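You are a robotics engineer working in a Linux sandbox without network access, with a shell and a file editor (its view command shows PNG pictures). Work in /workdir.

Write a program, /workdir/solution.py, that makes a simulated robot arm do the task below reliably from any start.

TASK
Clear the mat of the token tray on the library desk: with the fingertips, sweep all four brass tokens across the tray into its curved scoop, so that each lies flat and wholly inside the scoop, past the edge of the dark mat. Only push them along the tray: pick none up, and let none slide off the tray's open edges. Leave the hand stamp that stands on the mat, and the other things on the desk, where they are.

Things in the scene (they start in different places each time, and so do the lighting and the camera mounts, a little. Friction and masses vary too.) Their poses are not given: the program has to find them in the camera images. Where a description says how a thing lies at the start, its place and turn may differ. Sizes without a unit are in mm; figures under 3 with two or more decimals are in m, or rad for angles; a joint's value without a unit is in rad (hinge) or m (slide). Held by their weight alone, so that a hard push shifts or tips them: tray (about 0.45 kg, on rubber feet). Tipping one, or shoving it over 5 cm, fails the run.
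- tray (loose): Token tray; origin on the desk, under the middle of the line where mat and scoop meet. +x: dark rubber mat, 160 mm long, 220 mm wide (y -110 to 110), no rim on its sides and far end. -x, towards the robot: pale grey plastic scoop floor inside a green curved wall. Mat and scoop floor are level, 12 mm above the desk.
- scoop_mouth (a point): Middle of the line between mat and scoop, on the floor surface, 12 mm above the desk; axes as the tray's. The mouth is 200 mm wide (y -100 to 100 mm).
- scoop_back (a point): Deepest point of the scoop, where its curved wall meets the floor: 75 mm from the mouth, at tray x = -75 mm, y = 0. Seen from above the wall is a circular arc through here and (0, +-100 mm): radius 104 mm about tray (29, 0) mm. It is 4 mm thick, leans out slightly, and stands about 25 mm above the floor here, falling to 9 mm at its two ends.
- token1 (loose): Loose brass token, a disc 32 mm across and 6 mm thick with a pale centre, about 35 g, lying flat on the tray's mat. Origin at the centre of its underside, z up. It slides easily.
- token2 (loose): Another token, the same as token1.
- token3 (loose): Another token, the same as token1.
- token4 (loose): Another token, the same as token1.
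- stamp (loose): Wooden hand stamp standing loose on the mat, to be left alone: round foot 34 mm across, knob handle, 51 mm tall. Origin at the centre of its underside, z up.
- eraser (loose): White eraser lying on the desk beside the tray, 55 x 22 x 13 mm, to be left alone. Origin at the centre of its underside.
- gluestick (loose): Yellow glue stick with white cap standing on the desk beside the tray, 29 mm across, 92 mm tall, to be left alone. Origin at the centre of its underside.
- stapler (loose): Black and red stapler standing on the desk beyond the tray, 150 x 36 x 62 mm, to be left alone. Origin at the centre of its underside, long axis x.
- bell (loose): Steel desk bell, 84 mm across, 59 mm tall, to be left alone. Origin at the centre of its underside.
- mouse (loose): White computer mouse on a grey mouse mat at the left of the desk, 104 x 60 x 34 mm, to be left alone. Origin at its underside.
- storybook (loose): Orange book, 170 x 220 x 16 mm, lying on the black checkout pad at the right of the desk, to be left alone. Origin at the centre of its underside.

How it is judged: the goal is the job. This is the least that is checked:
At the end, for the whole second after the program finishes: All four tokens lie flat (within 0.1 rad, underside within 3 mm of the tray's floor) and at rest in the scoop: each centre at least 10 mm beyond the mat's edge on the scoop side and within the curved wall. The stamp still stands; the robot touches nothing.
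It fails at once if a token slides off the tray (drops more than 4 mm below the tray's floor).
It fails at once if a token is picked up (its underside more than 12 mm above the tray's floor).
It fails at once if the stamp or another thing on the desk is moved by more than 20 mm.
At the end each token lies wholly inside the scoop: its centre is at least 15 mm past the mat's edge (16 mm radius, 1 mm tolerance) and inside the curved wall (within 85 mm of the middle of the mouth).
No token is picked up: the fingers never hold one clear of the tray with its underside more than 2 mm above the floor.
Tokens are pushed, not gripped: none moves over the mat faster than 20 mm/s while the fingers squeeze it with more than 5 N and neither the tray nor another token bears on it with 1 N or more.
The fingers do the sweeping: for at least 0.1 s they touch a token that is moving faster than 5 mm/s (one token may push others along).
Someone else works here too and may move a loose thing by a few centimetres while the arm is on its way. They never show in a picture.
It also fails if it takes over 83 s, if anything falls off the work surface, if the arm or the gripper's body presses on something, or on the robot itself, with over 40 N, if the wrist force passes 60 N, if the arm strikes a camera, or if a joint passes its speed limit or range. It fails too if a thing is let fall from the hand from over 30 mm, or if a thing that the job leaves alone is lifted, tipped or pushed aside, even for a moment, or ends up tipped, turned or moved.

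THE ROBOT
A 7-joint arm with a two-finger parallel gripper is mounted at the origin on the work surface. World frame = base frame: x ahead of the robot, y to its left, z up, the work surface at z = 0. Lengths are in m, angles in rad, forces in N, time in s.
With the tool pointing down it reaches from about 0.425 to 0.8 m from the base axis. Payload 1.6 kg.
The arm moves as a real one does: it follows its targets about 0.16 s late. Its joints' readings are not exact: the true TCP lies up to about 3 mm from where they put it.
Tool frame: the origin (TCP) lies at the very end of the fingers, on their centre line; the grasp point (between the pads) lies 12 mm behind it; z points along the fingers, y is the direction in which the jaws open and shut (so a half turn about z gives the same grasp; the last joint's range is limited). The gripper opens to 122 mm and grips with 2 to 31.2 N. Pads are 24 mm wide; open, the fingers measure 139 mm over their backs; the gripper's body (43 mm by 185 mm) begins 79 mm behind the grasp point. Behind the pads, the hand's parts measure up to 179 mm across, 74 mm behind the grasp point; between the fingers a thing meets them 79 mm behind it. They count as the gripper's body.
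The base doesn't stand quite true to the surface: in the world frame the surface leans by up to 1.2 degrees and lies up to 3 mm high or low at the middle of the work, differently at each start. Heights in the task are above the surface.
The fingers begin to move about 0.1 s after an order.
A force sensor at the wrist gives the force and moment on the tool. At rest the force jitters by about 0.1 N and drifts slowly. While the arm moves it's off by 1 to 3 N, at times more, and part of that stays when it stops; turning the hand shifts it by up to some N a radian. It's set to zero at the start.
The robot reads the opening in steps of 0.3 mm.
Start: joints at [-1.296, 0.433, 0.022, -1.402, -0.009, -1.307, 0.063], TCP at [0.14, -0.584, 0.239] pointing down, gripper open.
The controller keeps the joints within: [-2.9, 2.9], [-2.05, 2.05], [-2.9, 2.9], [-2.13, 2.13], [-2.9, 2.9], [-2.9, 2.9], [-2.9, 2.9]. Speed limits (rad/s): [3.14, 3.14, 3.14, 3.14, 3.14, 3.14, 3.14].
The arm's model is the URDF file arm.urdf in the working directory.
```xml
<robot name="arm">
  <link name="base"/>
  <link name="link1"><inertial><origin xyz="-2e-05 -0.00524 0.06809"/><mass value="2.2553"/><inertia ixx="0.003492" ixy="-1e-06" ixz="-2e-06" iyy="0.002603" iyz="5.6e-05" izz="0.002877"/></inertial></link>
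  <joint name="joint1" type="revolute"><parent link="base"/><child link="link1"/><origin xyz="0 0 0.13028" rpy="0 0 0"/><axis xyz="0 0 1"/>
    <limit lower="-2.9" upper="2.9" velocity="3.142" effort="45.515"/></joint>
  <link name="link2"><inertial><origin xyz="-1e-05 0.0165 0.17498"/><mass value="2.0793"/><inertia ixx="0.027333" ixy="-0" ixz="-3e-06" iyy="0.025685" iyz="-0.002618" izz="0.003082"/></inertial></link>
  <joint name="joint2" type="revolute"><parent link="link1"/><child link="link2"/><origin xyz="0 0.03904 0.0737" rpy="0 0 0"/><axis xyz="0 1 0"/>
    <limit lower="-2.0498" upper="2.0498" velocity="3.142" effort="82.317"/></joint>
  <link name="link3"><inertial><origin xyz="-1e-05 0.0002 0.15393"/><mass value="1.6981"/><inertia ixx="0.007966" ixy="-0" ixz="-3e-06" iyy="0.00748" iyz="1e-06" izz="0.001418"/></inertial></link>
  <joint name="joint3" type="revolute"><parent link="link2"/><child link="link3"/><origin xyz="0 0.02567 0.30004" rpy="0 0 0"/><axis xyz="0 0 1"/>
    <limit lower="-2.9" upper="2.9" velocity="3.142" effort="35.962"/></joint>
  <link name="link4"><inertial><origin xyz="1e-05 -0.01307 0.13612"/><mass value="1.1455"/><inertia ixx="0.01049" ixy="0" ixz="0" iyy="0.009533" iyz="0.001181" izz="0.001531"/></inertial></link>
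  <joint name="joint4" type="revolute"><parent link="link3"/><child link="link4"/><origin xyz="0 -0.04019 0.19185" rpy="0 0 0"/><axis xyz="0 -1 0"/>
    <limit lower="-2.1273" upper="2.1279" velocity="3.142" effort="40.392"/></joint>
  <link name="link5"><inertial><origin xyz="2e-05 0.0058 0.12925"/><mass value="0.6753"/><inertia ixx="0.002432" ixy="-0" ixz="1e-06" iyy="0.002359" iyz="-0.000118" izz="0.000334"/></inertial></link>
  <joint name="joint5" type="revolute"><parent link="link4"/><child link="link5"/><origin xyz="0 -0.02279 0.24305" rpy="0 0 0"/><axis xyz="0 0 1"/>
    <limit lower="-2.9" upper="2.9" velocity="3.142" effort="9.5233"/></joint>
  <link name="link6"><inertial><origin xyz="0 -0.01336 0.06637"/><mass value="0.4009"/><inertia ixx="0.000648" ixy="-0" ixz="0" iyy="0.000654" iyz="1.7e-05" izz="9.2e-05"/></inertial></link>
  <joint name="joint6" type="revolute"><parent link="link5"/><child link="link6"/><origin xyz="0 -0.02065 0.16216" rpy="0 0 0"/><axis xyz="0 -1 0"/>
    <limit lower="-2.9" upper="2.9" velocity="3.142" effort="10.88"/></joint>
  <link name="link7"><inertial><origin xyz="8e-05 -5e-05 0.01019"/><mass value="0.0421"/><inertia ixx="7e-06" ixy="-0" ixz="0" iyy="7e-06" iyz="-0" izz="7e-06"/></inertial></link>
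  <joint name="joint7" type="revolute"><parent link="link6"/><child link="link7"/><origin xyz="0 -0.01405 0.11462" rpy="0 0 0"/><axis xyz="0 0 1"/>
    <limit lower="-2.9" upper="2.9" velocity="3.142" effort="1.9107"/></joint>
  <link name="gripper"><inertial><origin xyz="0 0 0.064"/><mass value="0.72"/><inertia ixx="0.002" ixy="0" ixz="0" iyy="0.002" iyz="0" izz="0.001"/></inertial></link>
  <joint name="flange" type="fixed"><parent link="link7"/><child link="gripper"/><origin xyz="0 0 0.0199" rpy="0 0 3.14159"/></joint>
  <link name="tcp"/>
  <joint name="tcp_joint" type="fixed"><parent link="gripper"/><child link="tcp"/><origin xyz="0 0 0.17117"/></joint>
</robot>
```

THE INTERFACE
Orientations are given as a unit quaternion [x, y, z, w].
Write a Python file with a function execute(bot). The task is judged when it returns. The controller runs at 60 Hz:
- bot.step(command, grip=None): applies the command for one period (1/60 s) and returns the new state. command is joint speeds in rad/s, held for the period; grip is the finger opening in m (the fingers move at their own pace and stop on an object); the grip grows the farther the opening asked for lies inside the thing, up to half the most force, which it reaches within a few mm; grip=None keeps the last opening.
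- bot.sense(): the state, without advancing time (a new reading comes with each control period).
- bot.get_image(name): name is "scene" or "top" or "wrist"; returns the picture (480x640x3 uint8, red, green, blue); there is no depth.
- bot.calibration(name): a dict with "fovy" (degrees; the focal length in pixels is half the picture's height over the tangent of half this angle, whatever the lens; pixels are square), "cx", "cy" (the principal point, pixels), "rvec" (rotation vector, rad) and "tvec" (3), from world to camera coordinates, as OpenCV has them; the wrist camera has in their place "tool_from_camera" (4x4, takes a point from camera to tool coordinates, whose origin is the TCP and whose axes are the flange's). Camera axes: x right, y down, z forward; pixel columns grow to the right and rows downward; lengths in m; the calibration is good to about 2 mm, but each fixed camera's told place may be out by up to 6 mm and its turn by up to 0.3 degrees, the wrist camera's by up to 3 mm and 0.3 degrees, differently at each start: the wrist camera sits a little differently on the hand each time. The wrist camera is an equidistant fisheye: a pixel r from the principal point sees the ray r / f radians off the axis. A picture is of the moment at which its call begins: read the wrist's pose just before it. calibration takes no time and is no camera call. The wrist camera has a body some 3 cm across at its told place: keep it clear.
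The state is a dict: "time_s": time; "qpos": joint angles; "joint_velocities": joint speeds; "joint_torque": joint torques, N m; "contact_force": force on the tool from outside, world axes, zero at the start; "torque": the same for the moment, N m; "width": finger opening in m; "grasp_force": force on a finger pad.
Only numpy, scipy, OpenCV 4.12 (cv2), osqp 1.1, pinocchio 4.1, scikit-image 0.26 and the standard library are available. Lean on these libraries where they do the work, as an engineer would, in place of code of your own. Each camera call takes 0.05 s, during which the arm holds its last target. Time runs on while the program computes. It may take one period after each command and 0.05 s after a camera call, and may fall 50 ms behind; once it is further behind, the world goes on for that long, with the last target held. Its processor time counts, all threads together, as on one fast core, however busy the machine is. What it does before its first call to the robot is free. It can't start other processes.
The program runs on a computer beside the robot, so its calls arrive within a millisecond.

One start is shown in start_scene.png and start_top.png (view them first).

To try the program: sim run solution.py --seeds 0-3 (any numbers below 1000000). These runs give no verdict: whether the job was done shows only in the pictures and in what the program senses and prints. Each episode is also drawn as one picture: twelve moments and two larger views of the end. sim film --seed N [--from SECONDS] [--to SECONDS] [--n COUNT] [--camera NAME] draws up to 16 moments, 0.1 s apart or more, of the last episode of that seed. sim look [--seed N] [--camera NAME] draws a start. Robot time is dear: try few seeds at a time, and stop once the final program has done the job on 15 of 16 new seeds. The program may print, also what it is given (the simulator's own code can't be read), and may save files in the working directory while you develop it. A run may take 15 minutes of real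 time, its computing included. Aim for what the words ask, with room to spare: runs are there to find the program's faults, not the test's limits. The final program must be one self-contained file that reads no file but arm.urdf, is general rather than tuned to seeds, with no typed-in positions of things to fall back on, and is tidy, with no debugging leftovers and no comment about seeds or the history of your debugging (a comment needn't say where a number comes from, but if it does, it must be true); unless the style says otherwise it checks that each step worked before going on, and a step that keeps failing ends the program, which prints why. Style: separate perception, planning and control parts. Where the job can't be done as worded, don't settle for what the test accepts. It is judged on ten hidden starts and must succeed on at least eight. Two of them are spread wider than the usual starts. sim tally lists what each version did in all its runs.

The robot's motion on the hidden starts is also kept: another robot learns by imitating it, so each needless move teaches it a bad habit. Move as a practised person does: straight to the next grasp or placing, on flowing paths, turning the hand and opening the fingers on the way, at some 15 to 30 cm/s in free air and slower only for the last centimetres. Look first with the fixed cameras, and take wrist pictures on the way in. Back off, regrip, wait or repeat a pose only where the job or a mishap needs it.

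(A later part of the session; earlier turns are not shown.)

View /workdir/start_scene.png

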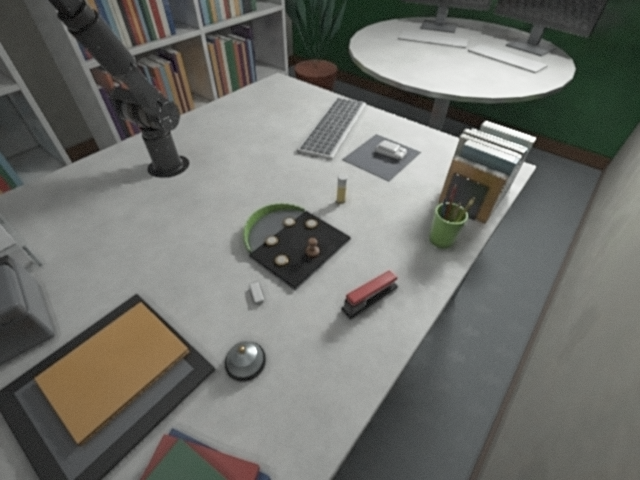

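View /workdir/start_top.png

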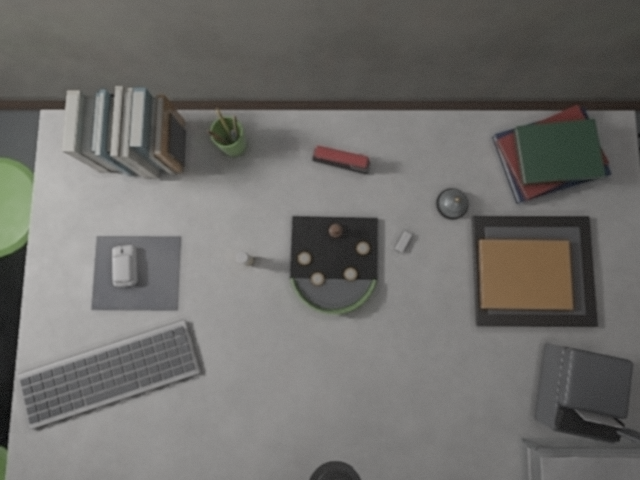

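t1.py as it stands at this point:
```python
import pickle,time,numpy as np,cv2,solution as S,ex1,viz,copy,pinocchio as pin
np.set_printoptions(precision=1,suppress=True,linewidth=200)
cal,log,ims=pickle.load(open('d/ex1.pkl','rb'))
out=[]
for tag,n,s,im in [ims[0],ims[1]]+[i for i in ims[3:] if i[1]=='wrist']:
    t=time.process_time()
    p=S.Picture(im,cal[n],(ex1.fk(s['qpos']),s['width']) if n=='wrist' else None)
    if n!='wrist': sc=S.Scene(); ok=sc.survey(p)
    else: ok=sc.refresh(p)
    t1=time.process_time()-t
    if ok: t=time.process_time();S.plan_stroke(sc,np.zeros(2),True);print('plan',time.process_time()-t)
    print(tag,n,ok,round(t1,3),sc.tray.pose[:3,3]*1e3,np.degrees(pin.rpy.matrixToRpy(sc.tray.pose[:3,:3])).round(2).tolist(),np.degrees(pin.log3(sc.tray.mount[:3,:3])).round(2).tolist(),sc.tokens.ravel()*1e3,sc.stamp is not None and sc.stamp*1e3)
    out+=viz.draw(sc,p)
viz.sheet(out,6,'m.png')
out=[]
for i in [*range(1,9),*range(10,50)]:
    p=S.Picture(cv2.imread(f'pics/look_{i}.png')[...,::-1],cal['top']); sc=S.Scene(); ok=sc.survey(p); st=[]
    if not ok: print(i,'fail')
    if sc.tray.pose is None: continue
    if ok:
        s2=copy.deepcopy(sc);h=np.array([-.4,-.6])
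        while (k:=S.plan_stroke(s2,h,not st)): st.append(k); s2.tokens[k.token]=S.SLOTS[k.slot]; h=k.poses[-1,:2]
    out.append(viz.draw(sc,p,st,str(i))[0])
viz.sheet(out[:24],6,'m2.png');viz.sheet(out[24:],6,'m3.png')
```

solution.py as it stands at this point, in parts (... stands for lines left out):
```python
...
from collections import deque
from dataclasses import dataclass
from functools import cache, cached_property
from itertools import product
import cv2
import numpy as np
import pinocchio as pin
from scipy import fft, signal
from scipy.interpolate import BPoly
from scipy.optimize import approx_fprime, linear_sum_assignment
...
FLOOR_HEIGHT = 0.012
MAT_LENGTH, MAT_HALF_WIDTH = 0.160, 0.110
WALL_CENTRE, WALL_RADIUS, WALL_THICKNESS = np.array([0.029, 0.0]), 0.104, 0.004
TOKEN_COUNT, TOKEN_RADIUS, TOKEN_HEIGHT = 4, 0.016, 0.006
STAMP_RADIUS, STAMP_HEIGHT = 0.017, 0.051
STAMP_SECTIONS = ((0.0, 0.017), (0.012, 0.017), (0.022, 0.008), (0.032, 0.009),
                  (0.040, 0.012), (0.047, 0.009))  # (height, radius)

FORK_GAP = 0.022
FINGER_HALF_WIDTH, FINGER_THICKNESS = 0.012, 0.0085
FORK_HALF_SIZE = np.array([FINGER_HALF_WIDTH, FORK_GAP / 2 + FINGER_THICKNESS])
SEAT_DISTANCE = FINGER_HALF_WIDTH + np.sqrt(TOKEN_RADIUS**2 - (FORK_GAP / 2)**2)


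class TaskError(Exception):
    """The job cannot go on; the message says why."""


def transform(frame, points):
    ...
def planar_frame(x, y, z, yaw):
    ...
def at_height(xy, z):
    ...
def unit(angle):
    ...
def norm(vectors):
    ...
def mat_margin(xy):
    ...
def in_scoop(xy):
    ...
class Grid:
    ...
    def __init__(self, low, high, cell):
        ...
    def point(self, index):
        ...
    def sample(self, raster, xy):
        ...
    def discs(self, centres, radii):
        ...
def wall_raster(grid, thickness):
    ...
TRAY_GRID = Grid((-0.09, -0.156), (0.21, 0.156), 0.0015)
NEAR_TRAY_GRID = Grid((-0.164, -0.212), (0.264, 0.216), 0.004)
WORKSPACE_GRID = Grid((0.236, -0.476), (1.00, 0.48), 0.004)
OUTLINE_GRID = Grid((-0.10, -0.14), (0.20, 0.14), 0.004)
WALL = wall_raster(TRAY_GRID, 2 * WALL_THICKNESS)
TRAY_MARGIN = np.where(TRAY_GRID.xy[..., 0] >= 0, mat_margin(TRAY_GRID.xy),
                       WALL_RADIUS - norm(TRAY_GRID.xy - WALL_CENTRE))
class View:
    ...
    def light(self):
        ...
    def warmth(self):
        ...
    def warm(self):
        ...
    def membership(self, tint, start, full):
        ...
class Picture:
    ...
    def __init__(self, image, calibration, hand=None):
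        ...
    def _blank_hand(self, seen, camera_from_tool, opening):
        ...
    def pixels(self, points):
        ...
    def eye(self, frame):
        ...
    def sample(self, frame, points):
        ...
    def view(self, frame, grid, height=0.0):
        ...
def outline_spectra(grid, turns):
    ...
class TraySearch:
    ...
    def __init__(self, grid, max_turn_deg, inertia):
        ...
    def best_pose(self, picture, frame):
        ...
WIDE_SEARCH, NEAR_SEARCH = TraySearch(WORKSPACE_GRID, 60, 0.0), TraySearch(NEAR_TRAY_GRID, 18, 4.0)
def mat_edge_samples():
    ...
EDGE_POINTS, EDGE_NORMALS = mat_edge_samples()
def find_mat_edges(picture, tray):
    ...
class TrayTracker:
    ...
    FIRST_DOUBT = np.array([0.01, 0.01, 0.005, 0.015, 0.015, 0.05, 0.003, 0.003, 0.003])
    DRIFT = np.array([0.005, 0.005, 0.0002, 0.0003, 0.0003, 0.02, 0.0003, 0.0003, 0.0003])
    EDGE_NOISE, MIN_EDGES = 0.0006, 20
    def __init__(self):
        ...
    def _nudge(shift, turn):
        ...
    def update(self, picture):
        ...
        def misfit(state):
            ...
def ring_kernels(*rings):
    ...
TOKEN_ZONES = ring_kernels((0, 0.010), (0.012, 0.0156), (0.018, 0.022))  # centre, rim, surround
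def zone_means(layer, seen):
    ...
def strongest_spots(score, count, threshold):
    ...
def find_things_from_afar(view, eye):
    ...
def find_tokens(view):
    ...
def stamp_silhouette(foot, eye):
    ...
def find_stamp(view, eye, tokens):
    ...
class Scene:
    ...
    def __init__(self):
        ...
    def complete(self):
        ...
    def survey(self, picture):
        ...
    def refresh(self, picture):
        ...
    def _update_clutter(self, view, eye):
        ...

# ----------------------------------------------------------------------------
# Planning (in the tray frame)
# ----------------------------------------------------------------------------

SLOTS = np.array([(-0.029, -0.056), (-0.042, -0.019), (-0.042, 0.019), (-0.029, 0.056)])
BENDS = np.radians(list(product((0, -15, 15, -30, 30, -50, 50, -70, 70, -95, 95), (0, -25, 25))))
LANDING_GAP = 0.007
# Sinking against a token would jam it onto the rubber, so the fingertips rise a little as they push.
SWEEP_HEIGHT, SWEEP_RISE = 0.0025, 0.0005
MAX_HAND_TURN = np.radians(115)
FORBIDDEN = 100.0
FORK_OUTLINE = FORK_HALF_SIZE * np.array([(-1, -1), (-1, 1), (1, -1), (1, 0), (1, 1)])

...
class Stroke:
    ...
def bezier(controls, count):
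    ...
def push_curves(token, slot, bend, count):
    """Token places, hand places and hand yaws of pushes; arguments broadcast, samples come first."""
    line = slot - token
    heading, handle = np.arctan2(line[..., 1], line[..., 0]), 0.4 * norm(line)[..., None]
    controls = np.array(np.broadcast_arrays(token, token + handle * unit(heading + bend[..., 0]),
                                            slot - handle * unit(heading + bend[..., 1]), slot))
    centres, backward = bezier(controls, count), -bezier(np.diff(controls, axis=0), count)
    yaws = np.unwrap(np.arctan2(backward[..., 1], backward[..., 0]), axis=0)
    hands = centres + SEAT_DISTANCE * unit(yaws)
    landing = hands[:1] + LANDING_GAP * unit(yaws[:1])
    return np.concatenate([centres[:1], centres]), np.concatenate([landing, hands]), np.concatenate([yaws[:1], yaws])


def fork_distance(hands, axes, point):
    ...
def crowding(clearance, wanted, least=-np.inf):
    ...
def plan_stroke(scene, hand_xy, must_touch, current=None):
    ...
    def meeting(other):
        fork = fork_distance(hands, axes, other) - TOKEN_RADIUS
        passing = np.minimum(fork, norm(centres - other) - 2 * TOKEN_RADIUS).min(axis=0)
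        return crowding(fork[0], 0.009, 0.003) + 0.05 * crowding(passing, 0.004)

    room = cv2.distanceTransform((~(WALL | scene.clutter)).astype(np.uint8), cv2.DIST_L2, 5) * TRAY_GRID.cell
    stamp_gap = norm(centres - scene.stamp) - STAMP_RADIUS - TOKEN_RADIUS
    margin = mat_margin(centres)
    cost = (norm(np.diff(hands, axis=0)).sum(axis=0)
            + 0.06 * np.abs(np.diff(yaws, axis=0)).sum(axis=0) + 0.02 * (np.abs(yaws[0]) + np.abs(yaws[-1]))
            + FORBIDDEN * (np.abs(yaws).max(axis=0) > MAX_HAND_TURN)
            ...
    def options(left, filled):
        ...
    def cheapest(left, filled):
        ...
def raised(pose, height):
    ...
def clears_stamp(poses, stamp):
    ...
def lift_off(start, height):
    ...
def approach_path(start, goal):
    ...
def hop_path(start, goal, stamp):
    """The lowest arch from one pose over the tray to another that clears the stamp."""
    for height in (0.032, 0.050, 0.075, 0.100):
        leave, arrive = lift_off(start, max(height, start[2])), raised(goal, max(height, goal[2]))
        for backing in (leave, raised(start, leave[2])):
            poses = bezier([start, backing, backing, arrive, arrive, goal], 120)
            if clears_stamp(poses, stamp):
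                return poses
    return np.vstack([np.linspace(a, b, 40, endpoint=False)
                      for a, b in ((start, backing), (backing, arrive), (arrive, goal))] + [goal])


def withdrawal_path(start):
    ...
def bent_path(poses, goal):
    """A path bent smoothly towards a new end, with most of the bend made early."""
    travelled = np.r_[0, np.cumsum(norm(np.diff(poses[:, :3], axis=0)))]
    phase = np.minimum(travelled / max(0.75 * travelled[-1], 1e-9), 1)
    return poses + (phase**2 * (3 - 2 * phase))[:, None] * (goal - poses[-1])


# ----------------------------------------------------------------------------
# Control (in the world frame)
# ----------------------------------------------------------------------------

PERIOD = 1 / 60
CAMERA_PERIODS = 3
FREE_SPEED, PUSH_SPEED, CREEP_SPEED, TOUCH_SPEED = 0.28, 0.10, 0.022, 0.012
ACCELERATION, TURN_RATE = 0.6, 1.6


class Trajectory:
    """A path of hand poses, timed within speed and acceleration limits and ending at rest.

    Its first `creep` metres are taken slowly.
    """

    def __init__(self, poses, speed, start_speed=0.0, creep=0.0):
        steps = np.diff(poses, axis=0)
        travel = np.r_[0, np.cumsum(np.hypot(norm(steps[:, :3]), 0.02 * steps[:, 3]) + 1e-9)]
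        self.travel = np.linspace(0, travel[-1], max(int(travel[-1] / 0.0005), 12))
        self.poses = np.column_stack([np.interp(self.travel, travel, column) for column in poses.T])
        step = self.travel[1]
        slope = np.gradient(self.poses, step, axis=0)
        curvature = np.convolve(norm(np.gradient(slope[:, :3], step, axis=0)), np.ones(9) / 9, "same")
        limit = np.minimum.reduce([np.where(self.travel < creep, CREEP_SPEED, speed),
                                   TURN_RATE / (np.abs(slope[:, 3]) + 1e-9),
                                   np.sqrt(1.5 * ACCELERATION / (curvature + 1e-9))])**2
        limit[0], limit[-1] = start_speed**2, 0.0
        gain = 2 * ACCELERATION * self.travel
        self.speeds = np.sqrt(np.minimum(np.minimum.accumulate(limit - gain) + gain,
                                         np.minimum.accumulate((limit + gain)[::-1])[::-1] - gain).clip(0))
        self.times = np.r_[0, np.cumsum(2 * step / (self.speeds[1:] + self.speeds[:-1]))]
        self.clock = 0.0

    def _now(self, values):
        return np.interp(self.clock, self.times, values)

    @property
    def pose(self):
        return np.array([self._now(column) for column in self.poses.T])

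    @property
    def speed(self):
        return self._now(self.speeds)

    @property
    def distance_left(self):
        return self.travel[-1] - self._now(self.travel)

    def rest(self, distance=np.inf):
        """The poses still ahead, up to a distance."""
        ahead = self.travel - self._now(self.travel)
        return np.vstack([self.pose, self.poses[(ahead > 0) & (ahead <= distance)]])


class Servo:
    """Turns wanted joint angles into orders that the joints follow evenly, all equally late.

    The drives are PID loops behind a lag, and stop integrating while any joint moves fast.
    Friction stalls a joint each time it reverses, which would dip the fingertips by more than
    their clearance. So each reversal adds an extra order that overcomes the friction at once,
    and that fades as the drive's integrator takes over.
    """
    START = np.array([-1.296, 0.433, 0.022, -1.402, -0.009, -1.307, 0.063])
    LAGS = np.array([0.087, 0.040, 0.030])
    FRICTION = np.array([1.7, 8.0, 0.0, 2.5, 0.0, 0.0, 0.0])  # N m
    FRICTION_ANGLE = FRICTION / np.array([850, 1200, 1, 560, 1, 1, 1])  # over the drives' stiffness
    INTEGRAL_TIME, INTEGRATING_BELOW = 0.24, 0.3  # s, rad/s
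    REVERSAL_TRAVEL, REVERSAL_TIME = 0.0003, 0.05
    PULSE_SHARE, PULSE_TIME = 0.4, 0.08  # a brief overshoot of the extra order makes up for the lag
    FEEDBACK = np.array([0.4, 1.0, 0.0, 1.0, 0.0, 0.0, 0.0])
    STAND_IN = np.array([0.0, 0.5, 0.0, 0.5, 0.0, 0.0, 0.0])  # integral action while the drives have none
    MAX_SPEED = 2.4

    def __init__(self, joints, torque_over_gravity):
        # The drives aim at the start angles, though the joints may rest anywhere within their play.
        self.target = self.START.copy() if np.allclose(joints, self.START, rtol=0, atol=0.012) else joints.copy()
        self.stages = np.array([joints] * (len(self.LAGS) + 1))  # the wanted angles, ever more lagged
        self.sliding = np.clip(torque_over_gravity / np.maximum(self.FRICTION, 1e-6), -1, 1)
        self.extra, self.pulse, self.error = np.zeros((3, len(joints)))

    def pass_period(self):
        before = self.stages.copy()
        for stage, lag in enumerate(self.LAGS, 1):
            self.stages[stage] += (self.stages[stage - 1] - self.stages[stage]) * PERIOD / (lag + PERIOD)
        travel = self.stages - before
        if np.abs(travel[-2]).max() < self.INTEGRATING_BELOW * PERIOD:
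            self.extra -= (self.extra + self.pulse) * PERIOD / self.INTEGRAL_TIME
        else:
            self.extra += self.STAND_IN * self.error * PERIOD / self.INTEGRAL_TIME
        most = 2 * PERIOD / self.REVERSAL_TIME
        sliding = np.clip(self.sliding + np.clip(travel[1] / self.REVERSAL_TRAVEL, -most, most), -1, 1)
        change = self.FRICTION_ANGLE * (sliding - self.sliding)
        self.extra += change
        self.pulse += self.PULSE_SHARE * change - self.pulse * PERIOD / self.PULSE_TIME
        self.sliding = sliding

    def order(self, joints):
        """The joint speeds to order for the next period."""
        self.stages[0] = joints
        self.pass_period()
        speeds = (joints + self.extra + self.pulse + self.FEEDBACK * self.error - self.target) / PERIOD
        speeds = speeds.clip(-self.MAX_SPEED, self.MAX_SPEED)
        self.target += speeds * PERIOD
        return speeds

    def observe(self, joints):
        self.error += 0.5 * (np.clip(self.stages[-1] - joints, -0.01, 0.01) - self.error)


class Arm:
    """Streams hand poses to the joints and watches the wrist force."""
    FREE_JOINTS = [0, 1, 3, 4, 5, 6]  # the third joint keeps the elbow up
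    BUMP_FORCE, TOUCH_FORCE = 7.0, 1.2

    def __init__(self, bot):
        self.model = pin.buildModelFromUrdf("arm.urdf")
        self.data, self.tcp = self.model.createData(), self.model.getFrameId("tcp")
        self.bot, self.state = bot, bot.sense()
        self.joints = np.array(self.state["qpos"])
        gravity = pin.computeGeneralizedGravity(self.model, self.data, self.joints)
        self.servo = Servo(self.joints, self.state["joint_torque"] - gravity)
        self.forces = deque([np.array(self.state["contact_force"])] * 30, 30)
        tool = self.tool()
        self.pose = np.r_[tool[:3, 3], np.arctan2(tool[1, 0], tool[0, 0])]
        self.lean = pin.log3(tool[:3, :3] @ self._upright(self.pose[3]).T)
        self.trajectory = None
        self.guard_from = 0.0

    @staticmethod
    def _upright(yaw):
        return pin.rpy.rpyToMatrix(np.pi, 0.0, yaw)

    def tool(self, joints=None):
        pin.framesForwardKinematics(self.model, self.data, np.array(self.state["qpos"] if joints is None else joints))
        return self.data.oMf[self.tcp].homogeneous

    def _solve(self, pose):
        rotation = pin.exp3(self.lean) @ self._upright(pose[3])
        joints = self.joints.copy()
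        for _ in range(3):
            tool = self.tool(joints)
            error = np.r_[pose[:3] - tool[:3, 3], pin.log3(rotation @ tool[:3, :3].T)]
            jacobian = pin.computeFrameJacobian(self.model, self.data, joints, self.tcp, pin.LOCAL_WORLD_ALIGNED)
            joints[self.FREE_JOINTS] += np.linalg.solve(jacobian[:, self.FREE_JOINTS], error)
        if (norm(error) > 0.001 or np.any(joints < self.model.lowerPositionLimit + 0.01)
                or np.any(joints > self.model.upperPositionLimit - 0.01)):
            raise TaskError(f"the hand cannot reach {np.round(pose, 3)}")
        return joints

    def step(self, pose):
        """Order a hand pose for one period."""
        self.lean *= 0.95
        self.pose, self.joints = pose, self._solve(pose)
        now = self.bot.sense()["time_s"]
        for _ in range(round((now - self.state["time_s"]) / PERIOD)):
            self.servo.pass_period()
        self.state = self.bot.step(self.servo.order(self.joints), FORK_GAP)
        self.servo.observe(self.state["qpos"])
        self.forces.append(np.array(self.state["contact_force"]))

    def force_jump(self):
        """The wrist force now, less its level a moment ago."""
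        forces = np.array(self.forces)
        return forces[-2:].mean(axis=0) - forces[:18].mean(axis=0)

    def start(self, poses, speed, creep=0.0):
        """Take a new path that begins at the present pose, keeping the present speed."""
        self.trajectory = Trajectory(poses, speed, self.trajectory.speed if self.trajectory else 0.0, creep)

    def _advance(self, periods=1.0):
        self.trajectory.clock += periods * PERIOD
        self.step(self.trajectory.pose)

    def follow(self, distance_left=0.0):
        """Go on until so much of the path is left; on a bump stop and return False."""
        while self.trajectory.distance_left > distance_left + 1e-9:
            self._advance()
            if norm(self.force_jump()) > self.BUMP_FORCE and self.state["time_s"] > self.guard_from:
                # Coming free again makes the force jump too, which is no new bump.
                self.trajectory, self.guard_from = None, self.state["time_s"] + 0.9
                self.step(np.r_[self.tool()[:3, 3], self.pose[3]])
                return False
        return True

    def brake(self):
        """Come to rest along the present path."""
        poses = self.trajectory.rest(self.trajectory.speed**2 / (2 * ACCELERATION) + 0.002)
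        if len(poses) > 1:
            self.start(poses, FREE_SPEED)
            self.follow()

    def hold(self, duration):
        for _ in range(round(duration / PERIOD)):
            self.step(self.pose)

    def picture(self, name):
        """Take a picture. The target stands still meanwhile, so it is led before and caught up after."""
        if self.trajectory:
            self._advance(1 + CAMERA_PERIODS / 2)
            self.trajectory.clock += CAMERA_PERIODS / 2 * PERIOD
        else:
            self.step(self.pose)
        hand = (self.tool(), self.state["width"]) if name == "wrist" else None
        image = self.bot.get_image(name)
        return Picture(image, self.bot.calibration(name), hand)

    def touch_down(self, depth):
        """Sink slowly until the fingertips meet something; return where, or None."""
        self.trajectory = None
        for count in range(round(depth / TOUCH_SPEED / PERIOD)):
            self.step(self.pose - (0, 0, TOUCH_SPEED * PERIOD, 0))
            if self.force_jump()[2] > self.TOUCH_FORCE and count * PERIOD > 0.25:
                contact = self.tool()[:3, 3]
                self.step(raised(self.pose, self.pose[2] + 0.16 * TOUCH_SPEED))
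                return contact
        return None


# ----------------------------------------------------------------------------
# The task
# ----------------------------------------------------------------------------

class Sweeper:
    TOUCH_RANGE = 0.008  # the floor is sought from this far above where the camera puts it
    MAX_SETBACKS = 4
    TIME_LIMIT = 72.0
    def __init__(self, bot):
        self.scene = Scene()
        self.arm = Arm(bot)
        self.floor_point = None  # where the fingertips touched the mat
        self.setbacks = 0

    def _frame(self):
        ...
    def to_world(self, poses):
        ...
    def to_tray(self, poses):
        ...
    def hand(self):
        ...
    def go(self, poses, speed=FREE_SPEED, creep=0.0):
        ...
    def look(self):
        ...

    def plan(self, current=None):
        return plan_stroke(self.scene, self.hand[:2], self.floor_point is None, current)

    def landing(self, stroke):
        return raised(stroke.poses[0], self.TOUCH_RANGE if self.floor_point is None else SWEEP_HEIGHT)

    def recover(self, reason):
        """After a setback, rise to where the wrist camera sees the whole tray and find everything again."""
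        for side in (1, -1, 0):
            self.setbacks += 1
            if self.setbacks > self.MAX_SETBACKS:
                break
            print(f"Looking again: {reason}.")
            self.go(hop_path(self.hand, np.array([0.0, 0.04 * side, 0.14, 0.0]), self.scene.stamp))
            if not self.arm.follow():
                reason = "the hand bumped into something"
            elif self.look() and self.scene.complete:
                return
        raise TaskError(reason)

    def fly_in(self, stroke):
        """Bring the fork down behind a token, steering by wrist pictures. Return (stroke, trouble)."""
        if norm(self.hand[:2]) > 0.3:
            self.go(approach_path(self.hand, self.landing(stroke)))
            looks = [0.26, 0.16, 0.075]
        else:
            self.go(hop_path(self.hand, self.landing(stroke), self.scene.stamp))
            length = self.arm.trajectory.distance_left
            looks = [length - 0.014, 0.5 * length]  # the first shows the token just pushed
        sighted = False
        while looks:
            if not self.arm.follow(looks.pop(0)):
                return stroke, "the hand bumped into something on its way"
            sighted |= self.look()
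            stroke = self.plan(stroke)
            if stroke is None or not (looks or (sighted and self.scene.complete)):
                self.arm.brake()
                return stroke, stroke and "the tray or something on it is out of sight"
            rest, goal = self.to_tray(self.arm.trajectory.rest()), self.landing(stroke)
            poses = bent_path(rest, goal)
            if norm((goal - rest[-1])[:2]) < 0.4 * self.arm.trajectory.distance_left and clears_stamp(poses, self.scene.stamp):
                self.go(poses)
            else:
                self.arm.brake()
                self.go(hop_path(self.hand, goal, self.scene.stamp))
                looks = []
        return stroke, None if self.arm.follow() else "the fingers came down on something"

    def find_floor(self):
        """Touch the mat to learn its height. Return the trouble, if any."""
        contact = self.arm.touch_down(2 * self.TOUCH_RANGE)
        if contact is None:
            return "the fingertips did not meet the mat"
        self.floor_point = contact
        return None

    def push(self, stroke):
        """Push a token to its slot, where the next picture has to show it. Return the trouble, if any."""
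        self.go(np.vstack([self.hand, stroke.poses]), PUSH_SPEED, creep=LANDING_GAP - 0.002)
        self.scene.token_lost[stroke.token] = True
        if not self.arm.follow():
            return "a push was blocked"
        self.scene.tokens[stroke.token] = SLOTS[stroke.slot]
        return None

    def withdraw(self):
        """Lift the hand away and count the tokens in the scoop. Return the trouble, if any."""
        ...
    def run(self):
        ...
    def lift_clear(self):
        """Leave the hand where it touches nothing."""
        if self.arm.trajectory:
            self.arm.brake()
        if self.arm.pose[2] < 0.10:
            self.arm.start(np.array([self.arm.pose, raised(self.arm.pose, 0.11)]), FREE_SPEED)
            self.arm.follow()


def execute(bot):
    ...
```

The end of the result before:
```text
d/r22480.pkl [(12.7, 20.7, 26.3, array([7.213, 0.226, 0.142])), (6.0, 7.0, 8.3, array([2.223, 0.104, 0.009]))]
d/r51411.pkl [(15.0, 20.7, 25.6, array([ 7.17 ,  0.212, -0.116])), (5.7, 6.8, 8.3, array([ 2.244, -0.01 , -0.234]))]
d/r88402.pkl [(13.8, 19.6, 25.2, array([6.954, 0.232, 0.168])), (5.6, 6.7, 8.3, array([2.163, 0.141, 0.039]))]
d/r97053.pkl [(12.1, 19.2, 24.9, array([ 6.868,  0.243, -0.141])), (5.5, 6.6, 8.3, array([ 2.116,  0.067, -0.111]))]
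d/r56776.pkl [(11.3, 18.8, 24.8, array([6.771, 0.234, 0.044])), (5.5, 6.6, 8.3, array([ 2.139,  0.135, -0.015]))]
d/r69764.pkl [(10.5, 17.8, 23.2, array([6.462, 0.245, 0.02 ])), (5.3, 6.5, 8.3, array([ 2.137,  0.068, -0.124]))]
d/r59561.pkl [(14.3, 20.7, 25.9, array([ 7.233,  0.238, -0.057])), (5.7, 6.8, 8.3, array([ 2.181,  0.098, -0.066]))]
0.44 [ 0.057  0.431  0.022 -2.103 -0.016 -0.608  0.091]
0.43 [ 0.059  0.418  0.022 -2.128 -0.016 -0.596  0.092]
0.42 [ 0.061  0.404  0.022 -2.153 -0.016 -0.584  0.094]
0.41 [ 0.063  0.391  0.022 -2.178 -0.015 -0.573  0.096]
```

```bash
cd /workdir; cat > e1.py <<'E'
exec(open('ed.py').read())
rep("SEAT_DISTANCE = FINGER_HALF_WIDTH + np.sqrt(TOKEN_RADIUS**2 - (FORK_GAP / 2)**2)","SEAT_DISTANCE = 0.0215  # from the TCP to the centre of a token seated in the fork")
rep("LANDING_GAP = 0.007","LANDING_GAP = 0.008")
rep("creep=LANDING_GAP - 0.002","creep=LANDING_GAP - 0.003")
between("    FRICTION = np","    INTEGRAL_TIME",'''    STIFFNESS = np.array([850, np.inf, np.inf, np.inf, np.inf, np.inf, np.inf])
''')
rep("    STIFFNESS = np.array([850, np.inf, np.inf, np.inf, np.inf, np.inf, np.inf])\n",'''    HEAVY = [0, 1, 3]  # the joints whose friction matters; the next five arrays are theirs
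    STIFFNESS = np.array([850.0, 1200.0, 560.0])  # N m / rad
    FRICTION = np.array([1.7, 2.7, 1.7])  # N m, to break away with no load
    LOAD_FRICTION = np.array([0.0, 0.27, 0.11])  # share of the gravity torque
    FEEDBACK = np.array([0.4, 1.0, 1.0])
    STAND_IN = np.array([0.0, 0.5, 0.5])  # integral action while the drives have none
''')
between("    FEEDBACK = np.array([0.4, 1.0, 0.0","class Arm:",'''    MAX_SPEED = 2.4

    def __init__(self, joints, torque, gravity):
        # The drives aim at the start angles, though the joints may rest anywhere within their play.
        self.target = self.START.copy() if np.allclose(joints, self.START, rtol=0, atol=0.012) else joints.copy()
        self.stages = np.array([joints] * (len(self.LAGS) + 1))  # the wanted angles, ever more lagged
        self.extra, self.pulse, self.error = np.zeros((3, len(self.HEAVY)))
        self.observe(joints, gravity)
        self.sliding = np.clip((torque - gravity)[self.HEAVY] / self.friction, -1, 1)

    def observe(self, joints, gravity):
        self.friction = self.FRICTION + self.LOAD_FRICTION * np.abs(gravity[self.HEAVY])
        self.error += 0.5 * (np.clip((self.stages[-1] - joints)[self.HEAVY], -0.01, 0.01) - self.error)

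    def pass_period(self):
        before = self.stages.copy()
        for stage, lag in enumerate(self.LAGS, 1):
            self.stages[stage] += (self.stages[stage - 1] - self.stages[stage]) * PERIOD / (lag + PERIOD)
        travel = self.stages - before
        if np.abs(travel[-2]).max() < self.INTEGRATING_BELOW * PERIOD:
            self.extra -= (self.extra + self.pulse) * PERIOD / self.INTEGRAL_TIME
        else:
            self.extra += self.STAND_IN * self.error * PERIOD / self.INTEGRAL_TIME
        most = 2 * PERIOD / self.REVERSAL_TIME
        sliding = np.clip(self.sliding + np.clip(travel[1, self.HEAVY] / self.REVERSAL_TRAVEL, -most, most), -1, 1)
        change = (sliding - self.sliding) * self.friction / self.STIFFNESS
        self.sliding = sliding
        self.extra += change
        self.pulse += self.PULSE_SHARE * change - self.pulse * PERIOD / self.PULSE_TIME

    def order(self, joints):
        """The joint speeds to order for the next period."""
        self.stages[0] = joints
        self.pass_period()
        gap = joints - self.target
        gap[self.HEAVY] += self.extra + self.pulse + self.FEEDBACK * self.error
        speeds = np.clip(gap / PERIOD, -self.MAX_SPEED, self.MAX_SPEED)
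        self.target += speeds * PERIOD
        return speeds


''')
rep('''        gravity = pin.computeGeneralizedGravity(self.model, self.data, self.joints)
        self.servo = Servo(self.joints, self.state["joint_torque"] - gravity)
''','''        self.servo = Servo(self.joints, self.state["joint_torque"], self._gravity())
''')
rep('self.servo.observe(self.state["qpos"])','self.servo.observe(self.state["qpos"], self._gravity())')
rep('''    def _solve(self, pose):
        rotation = pin.exp3(self.lean) @ self._upright(pose[3])
''','''    def _gravity(self):
        return pin.computeGeneralizedGravity(self.model, self.data, self.joints).copy()

    def _solve(self, pose):
        # Too near the base for the elbow to fold, the hand leans its wrist outwards.
        radius = norm(pose[:2])
        span = np.hypot(radius, pose[2] + self.WRIST_TO_TCP - self.SHOULDER_HEIGHT)
        tilt = max(self.LEAST_SPAN - span, 0) / self.WRIST_TO_TCP
        rotation = pin.exp3(self.lean + tilt * np.array([-pose[1], pose[0], 0]) / radius) @ self._upright(pose[3])
        position = pose[:3] + (0, 0, tilt * FINGER_HALF_WIDTH)
''')
rep("np.r_[pose[:3] - tool[:3, 3], pin","np.r_[position - tool[:3, 3], pin")
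rep("    BUMP_FORCE, TOUCH_FORCE = 7.0, 1.2","    SHOULDER_HEIGHT, WRIST_TO_TCP, LEAST_SPAN = 0.204, 0.306, 0.456\n    BUMP_FORCE, TOUCH_FORCE = 7.0, 1.5")
rep("raised(goal, max(height, goal[2]))","raised(goal, max(height, goal[2], 0.7 * start[2]))")
rep('''            return "the fingertips did not meet the mat"
''','''            return "the fingertips did not meet the mat"
        if transform(np.linalg.inv(self.scene.tray.pose), contact)[2] > TOKEN_HEIGHT:
            return "the fingertips met something above the mat"
''')
between("    def recover","    def find_floor",'''    def recover(self, reason):
        """After a setback, rise to where the wrist camera sees the whole tray and find everything again."""
        for side in (1, -1, 0):
            self.setbacks += 1
            if self.setbacks > self.MAX_SETBACKS:
                break
            print(f"Looking again: {reason}.")
            self.go(hop_path(self.hand, np.array([-0.01, 0.05 * side, 0.15, 0.0]), self.scene.stamp))
            if not self.arm.follow():
                reason = "the hand bumped into something"
            elif self.look() and self.scene.complete:
                return
        raise TaskError(reason)

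    def set_off(self, stroke):
        """Start towards a stroke's landing; return the distances from it at which to take pictures."""
        if norm(self.hand[:2]) > 0.3:
            self.go(approach_path(self.hand, self.landing(stroke)))
            return [0.25, 0.14, 0.055]
        self.go(hop_path(self.hand, self.landing(stroke), self.scene.stamp))
        length = self.arm.trajectory.distance_left
        return [length - 0.014, 0.5 * length]  # the first shows the token just pushed

    def steer(self, stroke):
        """Bend the path under way to a stroke's landing; say whether that could be done."""
        rest, goal = self.to_tray(self.arm.trajectory.rest()), self.landing(stroke)
        poses = bent_path(rest, goal)
        shift = norm((goal - rest[-1]) * (1, 1, 0, 0.03))
        if shift > 0.5 * self.arm.trajectory.distance_left or not clears_stamp(poses, self.scene.stamp):
            return False
        self.go(poses)
        return True

    def fly_in(self, stroke):
        """Bring the fork down behind a token, steering by wrist pictures. Return (stroke, trouble)."""
        looks, sighted, detours = self.set_off(stroke), False, 0
        while looks:
            if not self.arm.follow(looks.pop(0)):
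                return stroke, "the hand bumped into something on its way"
            sighted |= self.look()
            if not (looks or (sighted and self.scene.complete)):
                self.arm.brake()
                return stroke, "a token, the stamp or the tray is not where it was expected"
            stroke = self.plan(stroke)
            if stroke is None:
                self.arm.brake()
                return None, None
            if not self.steer(stroke):
                self.arm.brake()
                detours += 1
                if detours > self.MAX_DETOURS:
                    return stroke, "the way to the token keeps changing"
                looks = self.set_off(stroke)[1:]
        return stroke, None if self.arm.follow() else "the fingers came down on something"

''')
rep("    MAX_SETBACKS = 4\n","    MAX_SETBACKS, MAX_DETOURS, MAX_PUSHES = 5, 2, 10\n")
rep("        self.setbacks = 0\n","        self.setbacks = self.pushes = 0\n        self.pushed = set()\n")
rep('''        self.go(np.vstack([self.hand, stroke.poses])''','''        self.pushes += 1
        if self.pushes > self.MAX_PUSHES:
            raise TaskError("the pushes keep failing to bring the tokens into the scoop")
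        self.pushed.add(stroke.token)
        self.go(np.vstack([self.hand, stroke.poses])''')
rep('''            self.floor_point is None, current)''','''XX''') if 0 else None
rep('''        return plan_stroke(self.scene, self.hand[:2], self.floor_point is None, current)''','''        if any(not in_scoop(self.scene.tokens[token]) for token in self.pushed):
            # The fingertips may have passed over that token: feel for the floor afresh.
            self.floor_point, self.pushed = None, set()
        return plan_stroke(self.scene, self.hand[:2], self.floor_point is None, current)''')
rep('''        if self.arm.trajectory:
            self.arm.brake()
        if self.arm.pose[2] < 0.10:''','''        self.arm.trajectory = None
        if self.arm.pose[2] < 0.10:''')
open('solution.py','w').write(s)
E
python3 e1.py; cat > t3.py <<'E'
import pickle,numpy as np,cv2,solution as S,copy,viz
cal=pickle.load(open('d/ex1.pkl','rb'))[0];r=np.random.default_rng(0);n=bad=0;out=[];cl=[];xs=[]
for i in [*range(1,9),*range(10,50)]:
    p=S.Picture(cv2.imread(f'pics/look_{i}.png')[...,::-1],cal['top']); s0=S.Scene(); assert s0.survey(p);xs.append(s0.tray.pose[0,3])
    for k in range(12):
        sc=copy.deepcopy(s0)
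        while 1:
            P=np.vstack([s0.tokens,s0.stamp]);j=r.choice([0,1,2,3,4,4,4]);P[j]+=S.unit(r.uniform(0,7))*r.uniform(.02,.045)
            if np.sort(S.norm(P-P[j]))[1]>.038 and S.TRAY_GRID.sample(S.TRAY_MARGIN,P[j])>.018:break
        sc.tokens,sc.stamp=P[:4].copy(),P[4];s2=copy.deepcopy(sc);h=np.array([-.4,-.6]);st=[];n+=1
        try:
            while (q:=S.plan_stroke(s2,h,not st)): st.append(q); s2.tokens[q.token]=S.SLOTS[q.slot]; h=q.poses[-1,:2]
            cl.append(min((S.fork_distance(q.poses[:,:2],S.unit(q.poses[:,3]),sc.stamp)-.017).min() for q in st))
            if cl[-1]<.009: out.append(viz.draw(sc,p,st,'%d tight %.0f'%(i,cl[-1]*1e3))[0])
        except S.TaskError: bad+=1; out.append(viz.draw(sc,p,st,str(i)+' FAIL')[0])
print(n,bad,np.percentile(cl,[0,2,5,20,50]),np.percentile(xs,[0,10,50,90,100]));viz.sheet(out[:24],6,'m.png')
E
python3 t3.py
```

View /workdir/m.png

```text
576 18 [0.0039599  0.00536449 0.00794401 0.01506927 0.02178885] [0.47067459 0.50136597 0.53893407 0.59456181 0.6118436 ]
```

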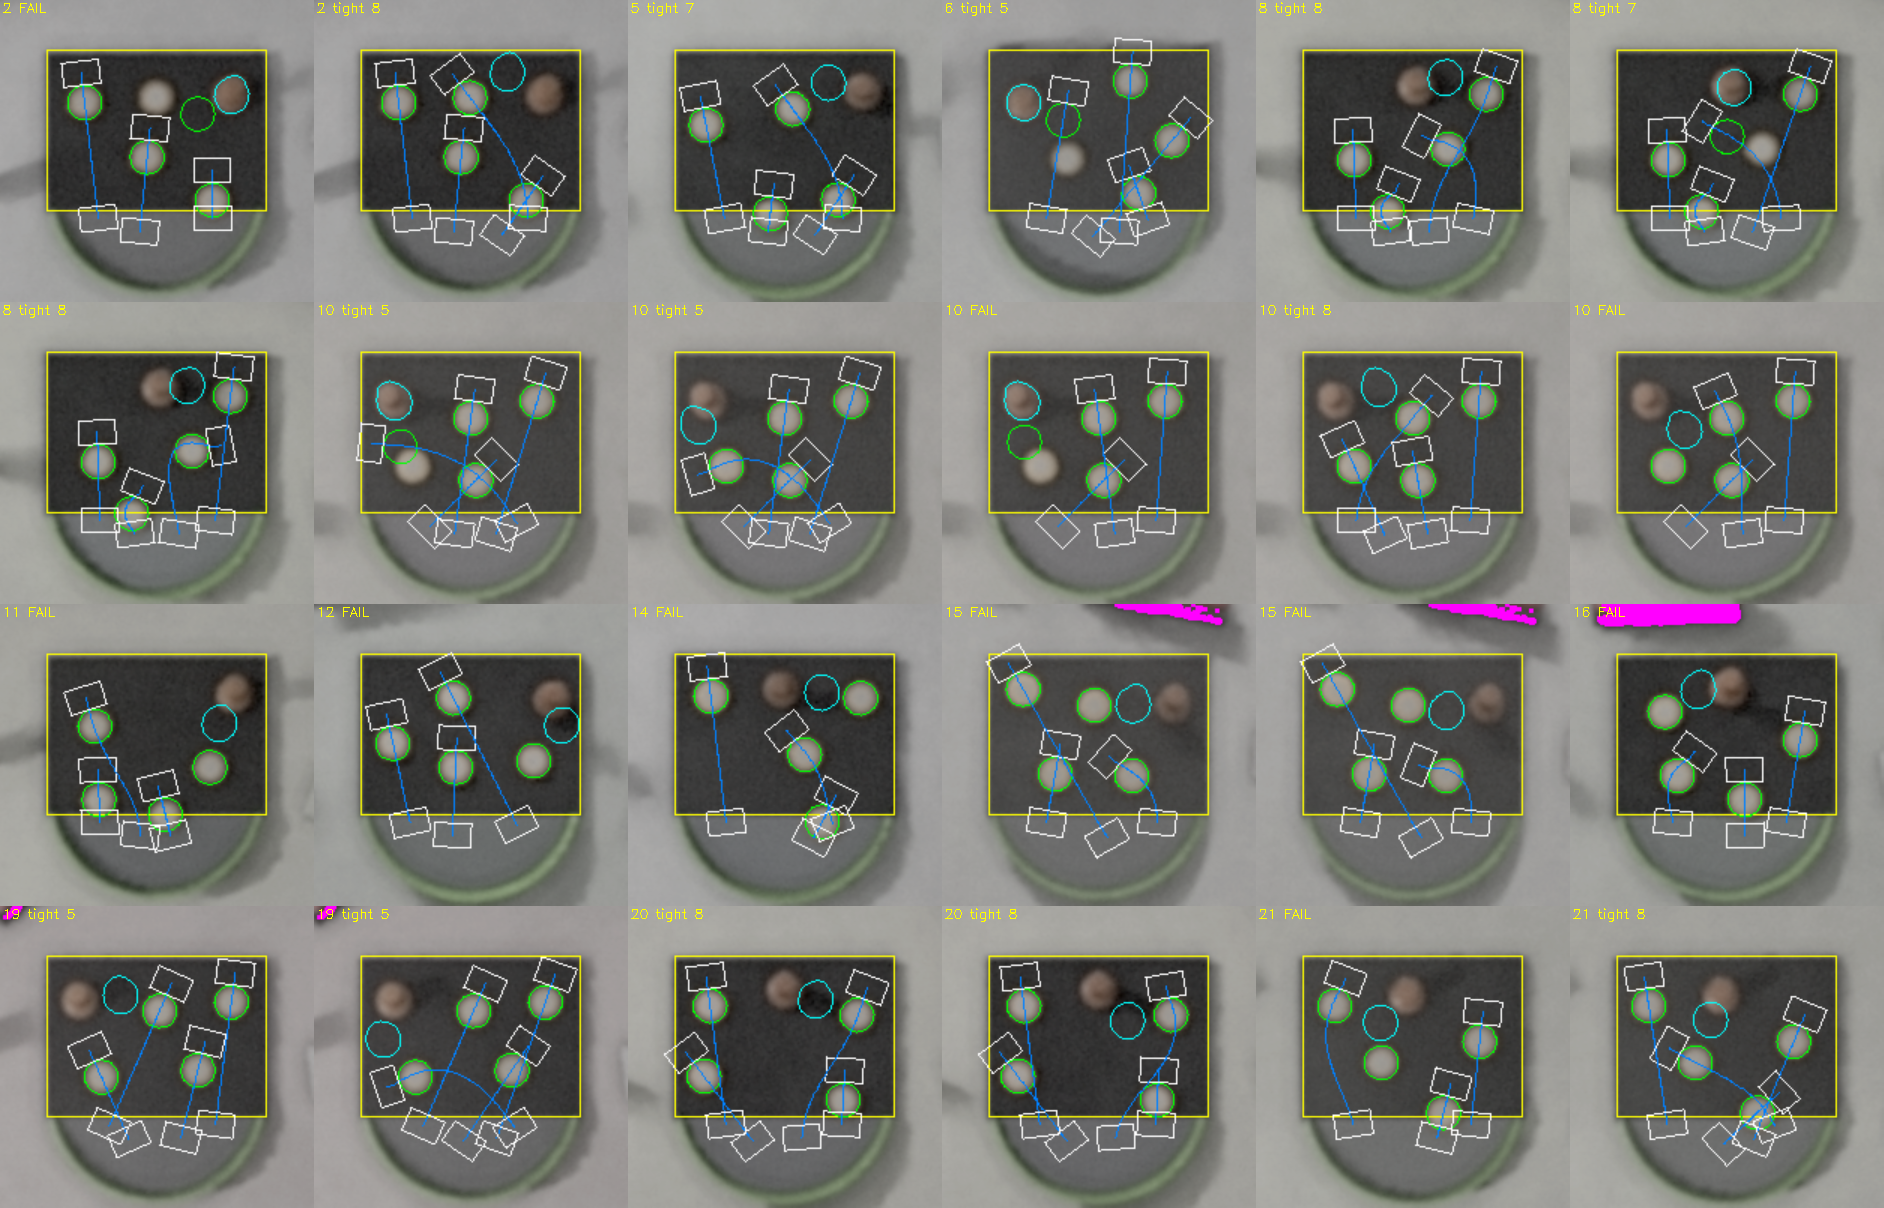

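```bash
cd /workdir; cat > e1.py <<'E'
exec(open('ed.py').read())
between("BENDS = ","LANDING_GAP",'''# A push's bend: how far its first and last directions turn from the straight line, and how far
# the hand is at first skewed from the direction of travel. A seated token tolerates some skew.
BENDS = np.radians([(first, last, skew) for first in (0, -15, 15, -32, 32, -52, 52, -75, 75)
                    for last, skew in ((0, 0), (-25, 0), (25, 0), (0, -25), (0, 25))])
''')
rep('''    hands = centres + SEAT''','''    yaws += np.multiply.outer(1 - np.linspace(0, 1, count)**2, np.broadcast_to(bend[..., 2], yaws.shape[1:]))
    hands = centres + SEAT''')
rep("+ FORBIDDEN * (np.abs(yaws)","+ 0.05 * np.abs(BENDS[:, 2]) + FORBIDDEN * (np.abs(yaws)")
open('solution.py','w').write(s)
E
python3 e1.py; python3 t3.py; python3 t1.py | head -4
```

View /workdir/m2.png

```text
576 0 [0.0041833  0.00918645 0.01162318 0.01584291 0.02198646] [0.47067459 0.50136597 0.53893407 0.59456181 0.6118436 ]
plan 0.019610302000000246
start scene True 0.079 [553.  -40.7  12. ] [0.0, 0.0, -18.35] [0.0, 0.0, 0.0] [107.8   1.4 102.7  73.   48.9  11.    6.6 -53.9] [106.5 -72. ]
plan 0.02018316699999989
start top True 0.067 [554.8 -38.2  12. ] [-0.0, 0.0, -19.02] [0.0, 0.0, 0.0] [113.2   0.8  53.6   9.4 108.3  72.3  11.  -55.9] [117. -75.]
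```

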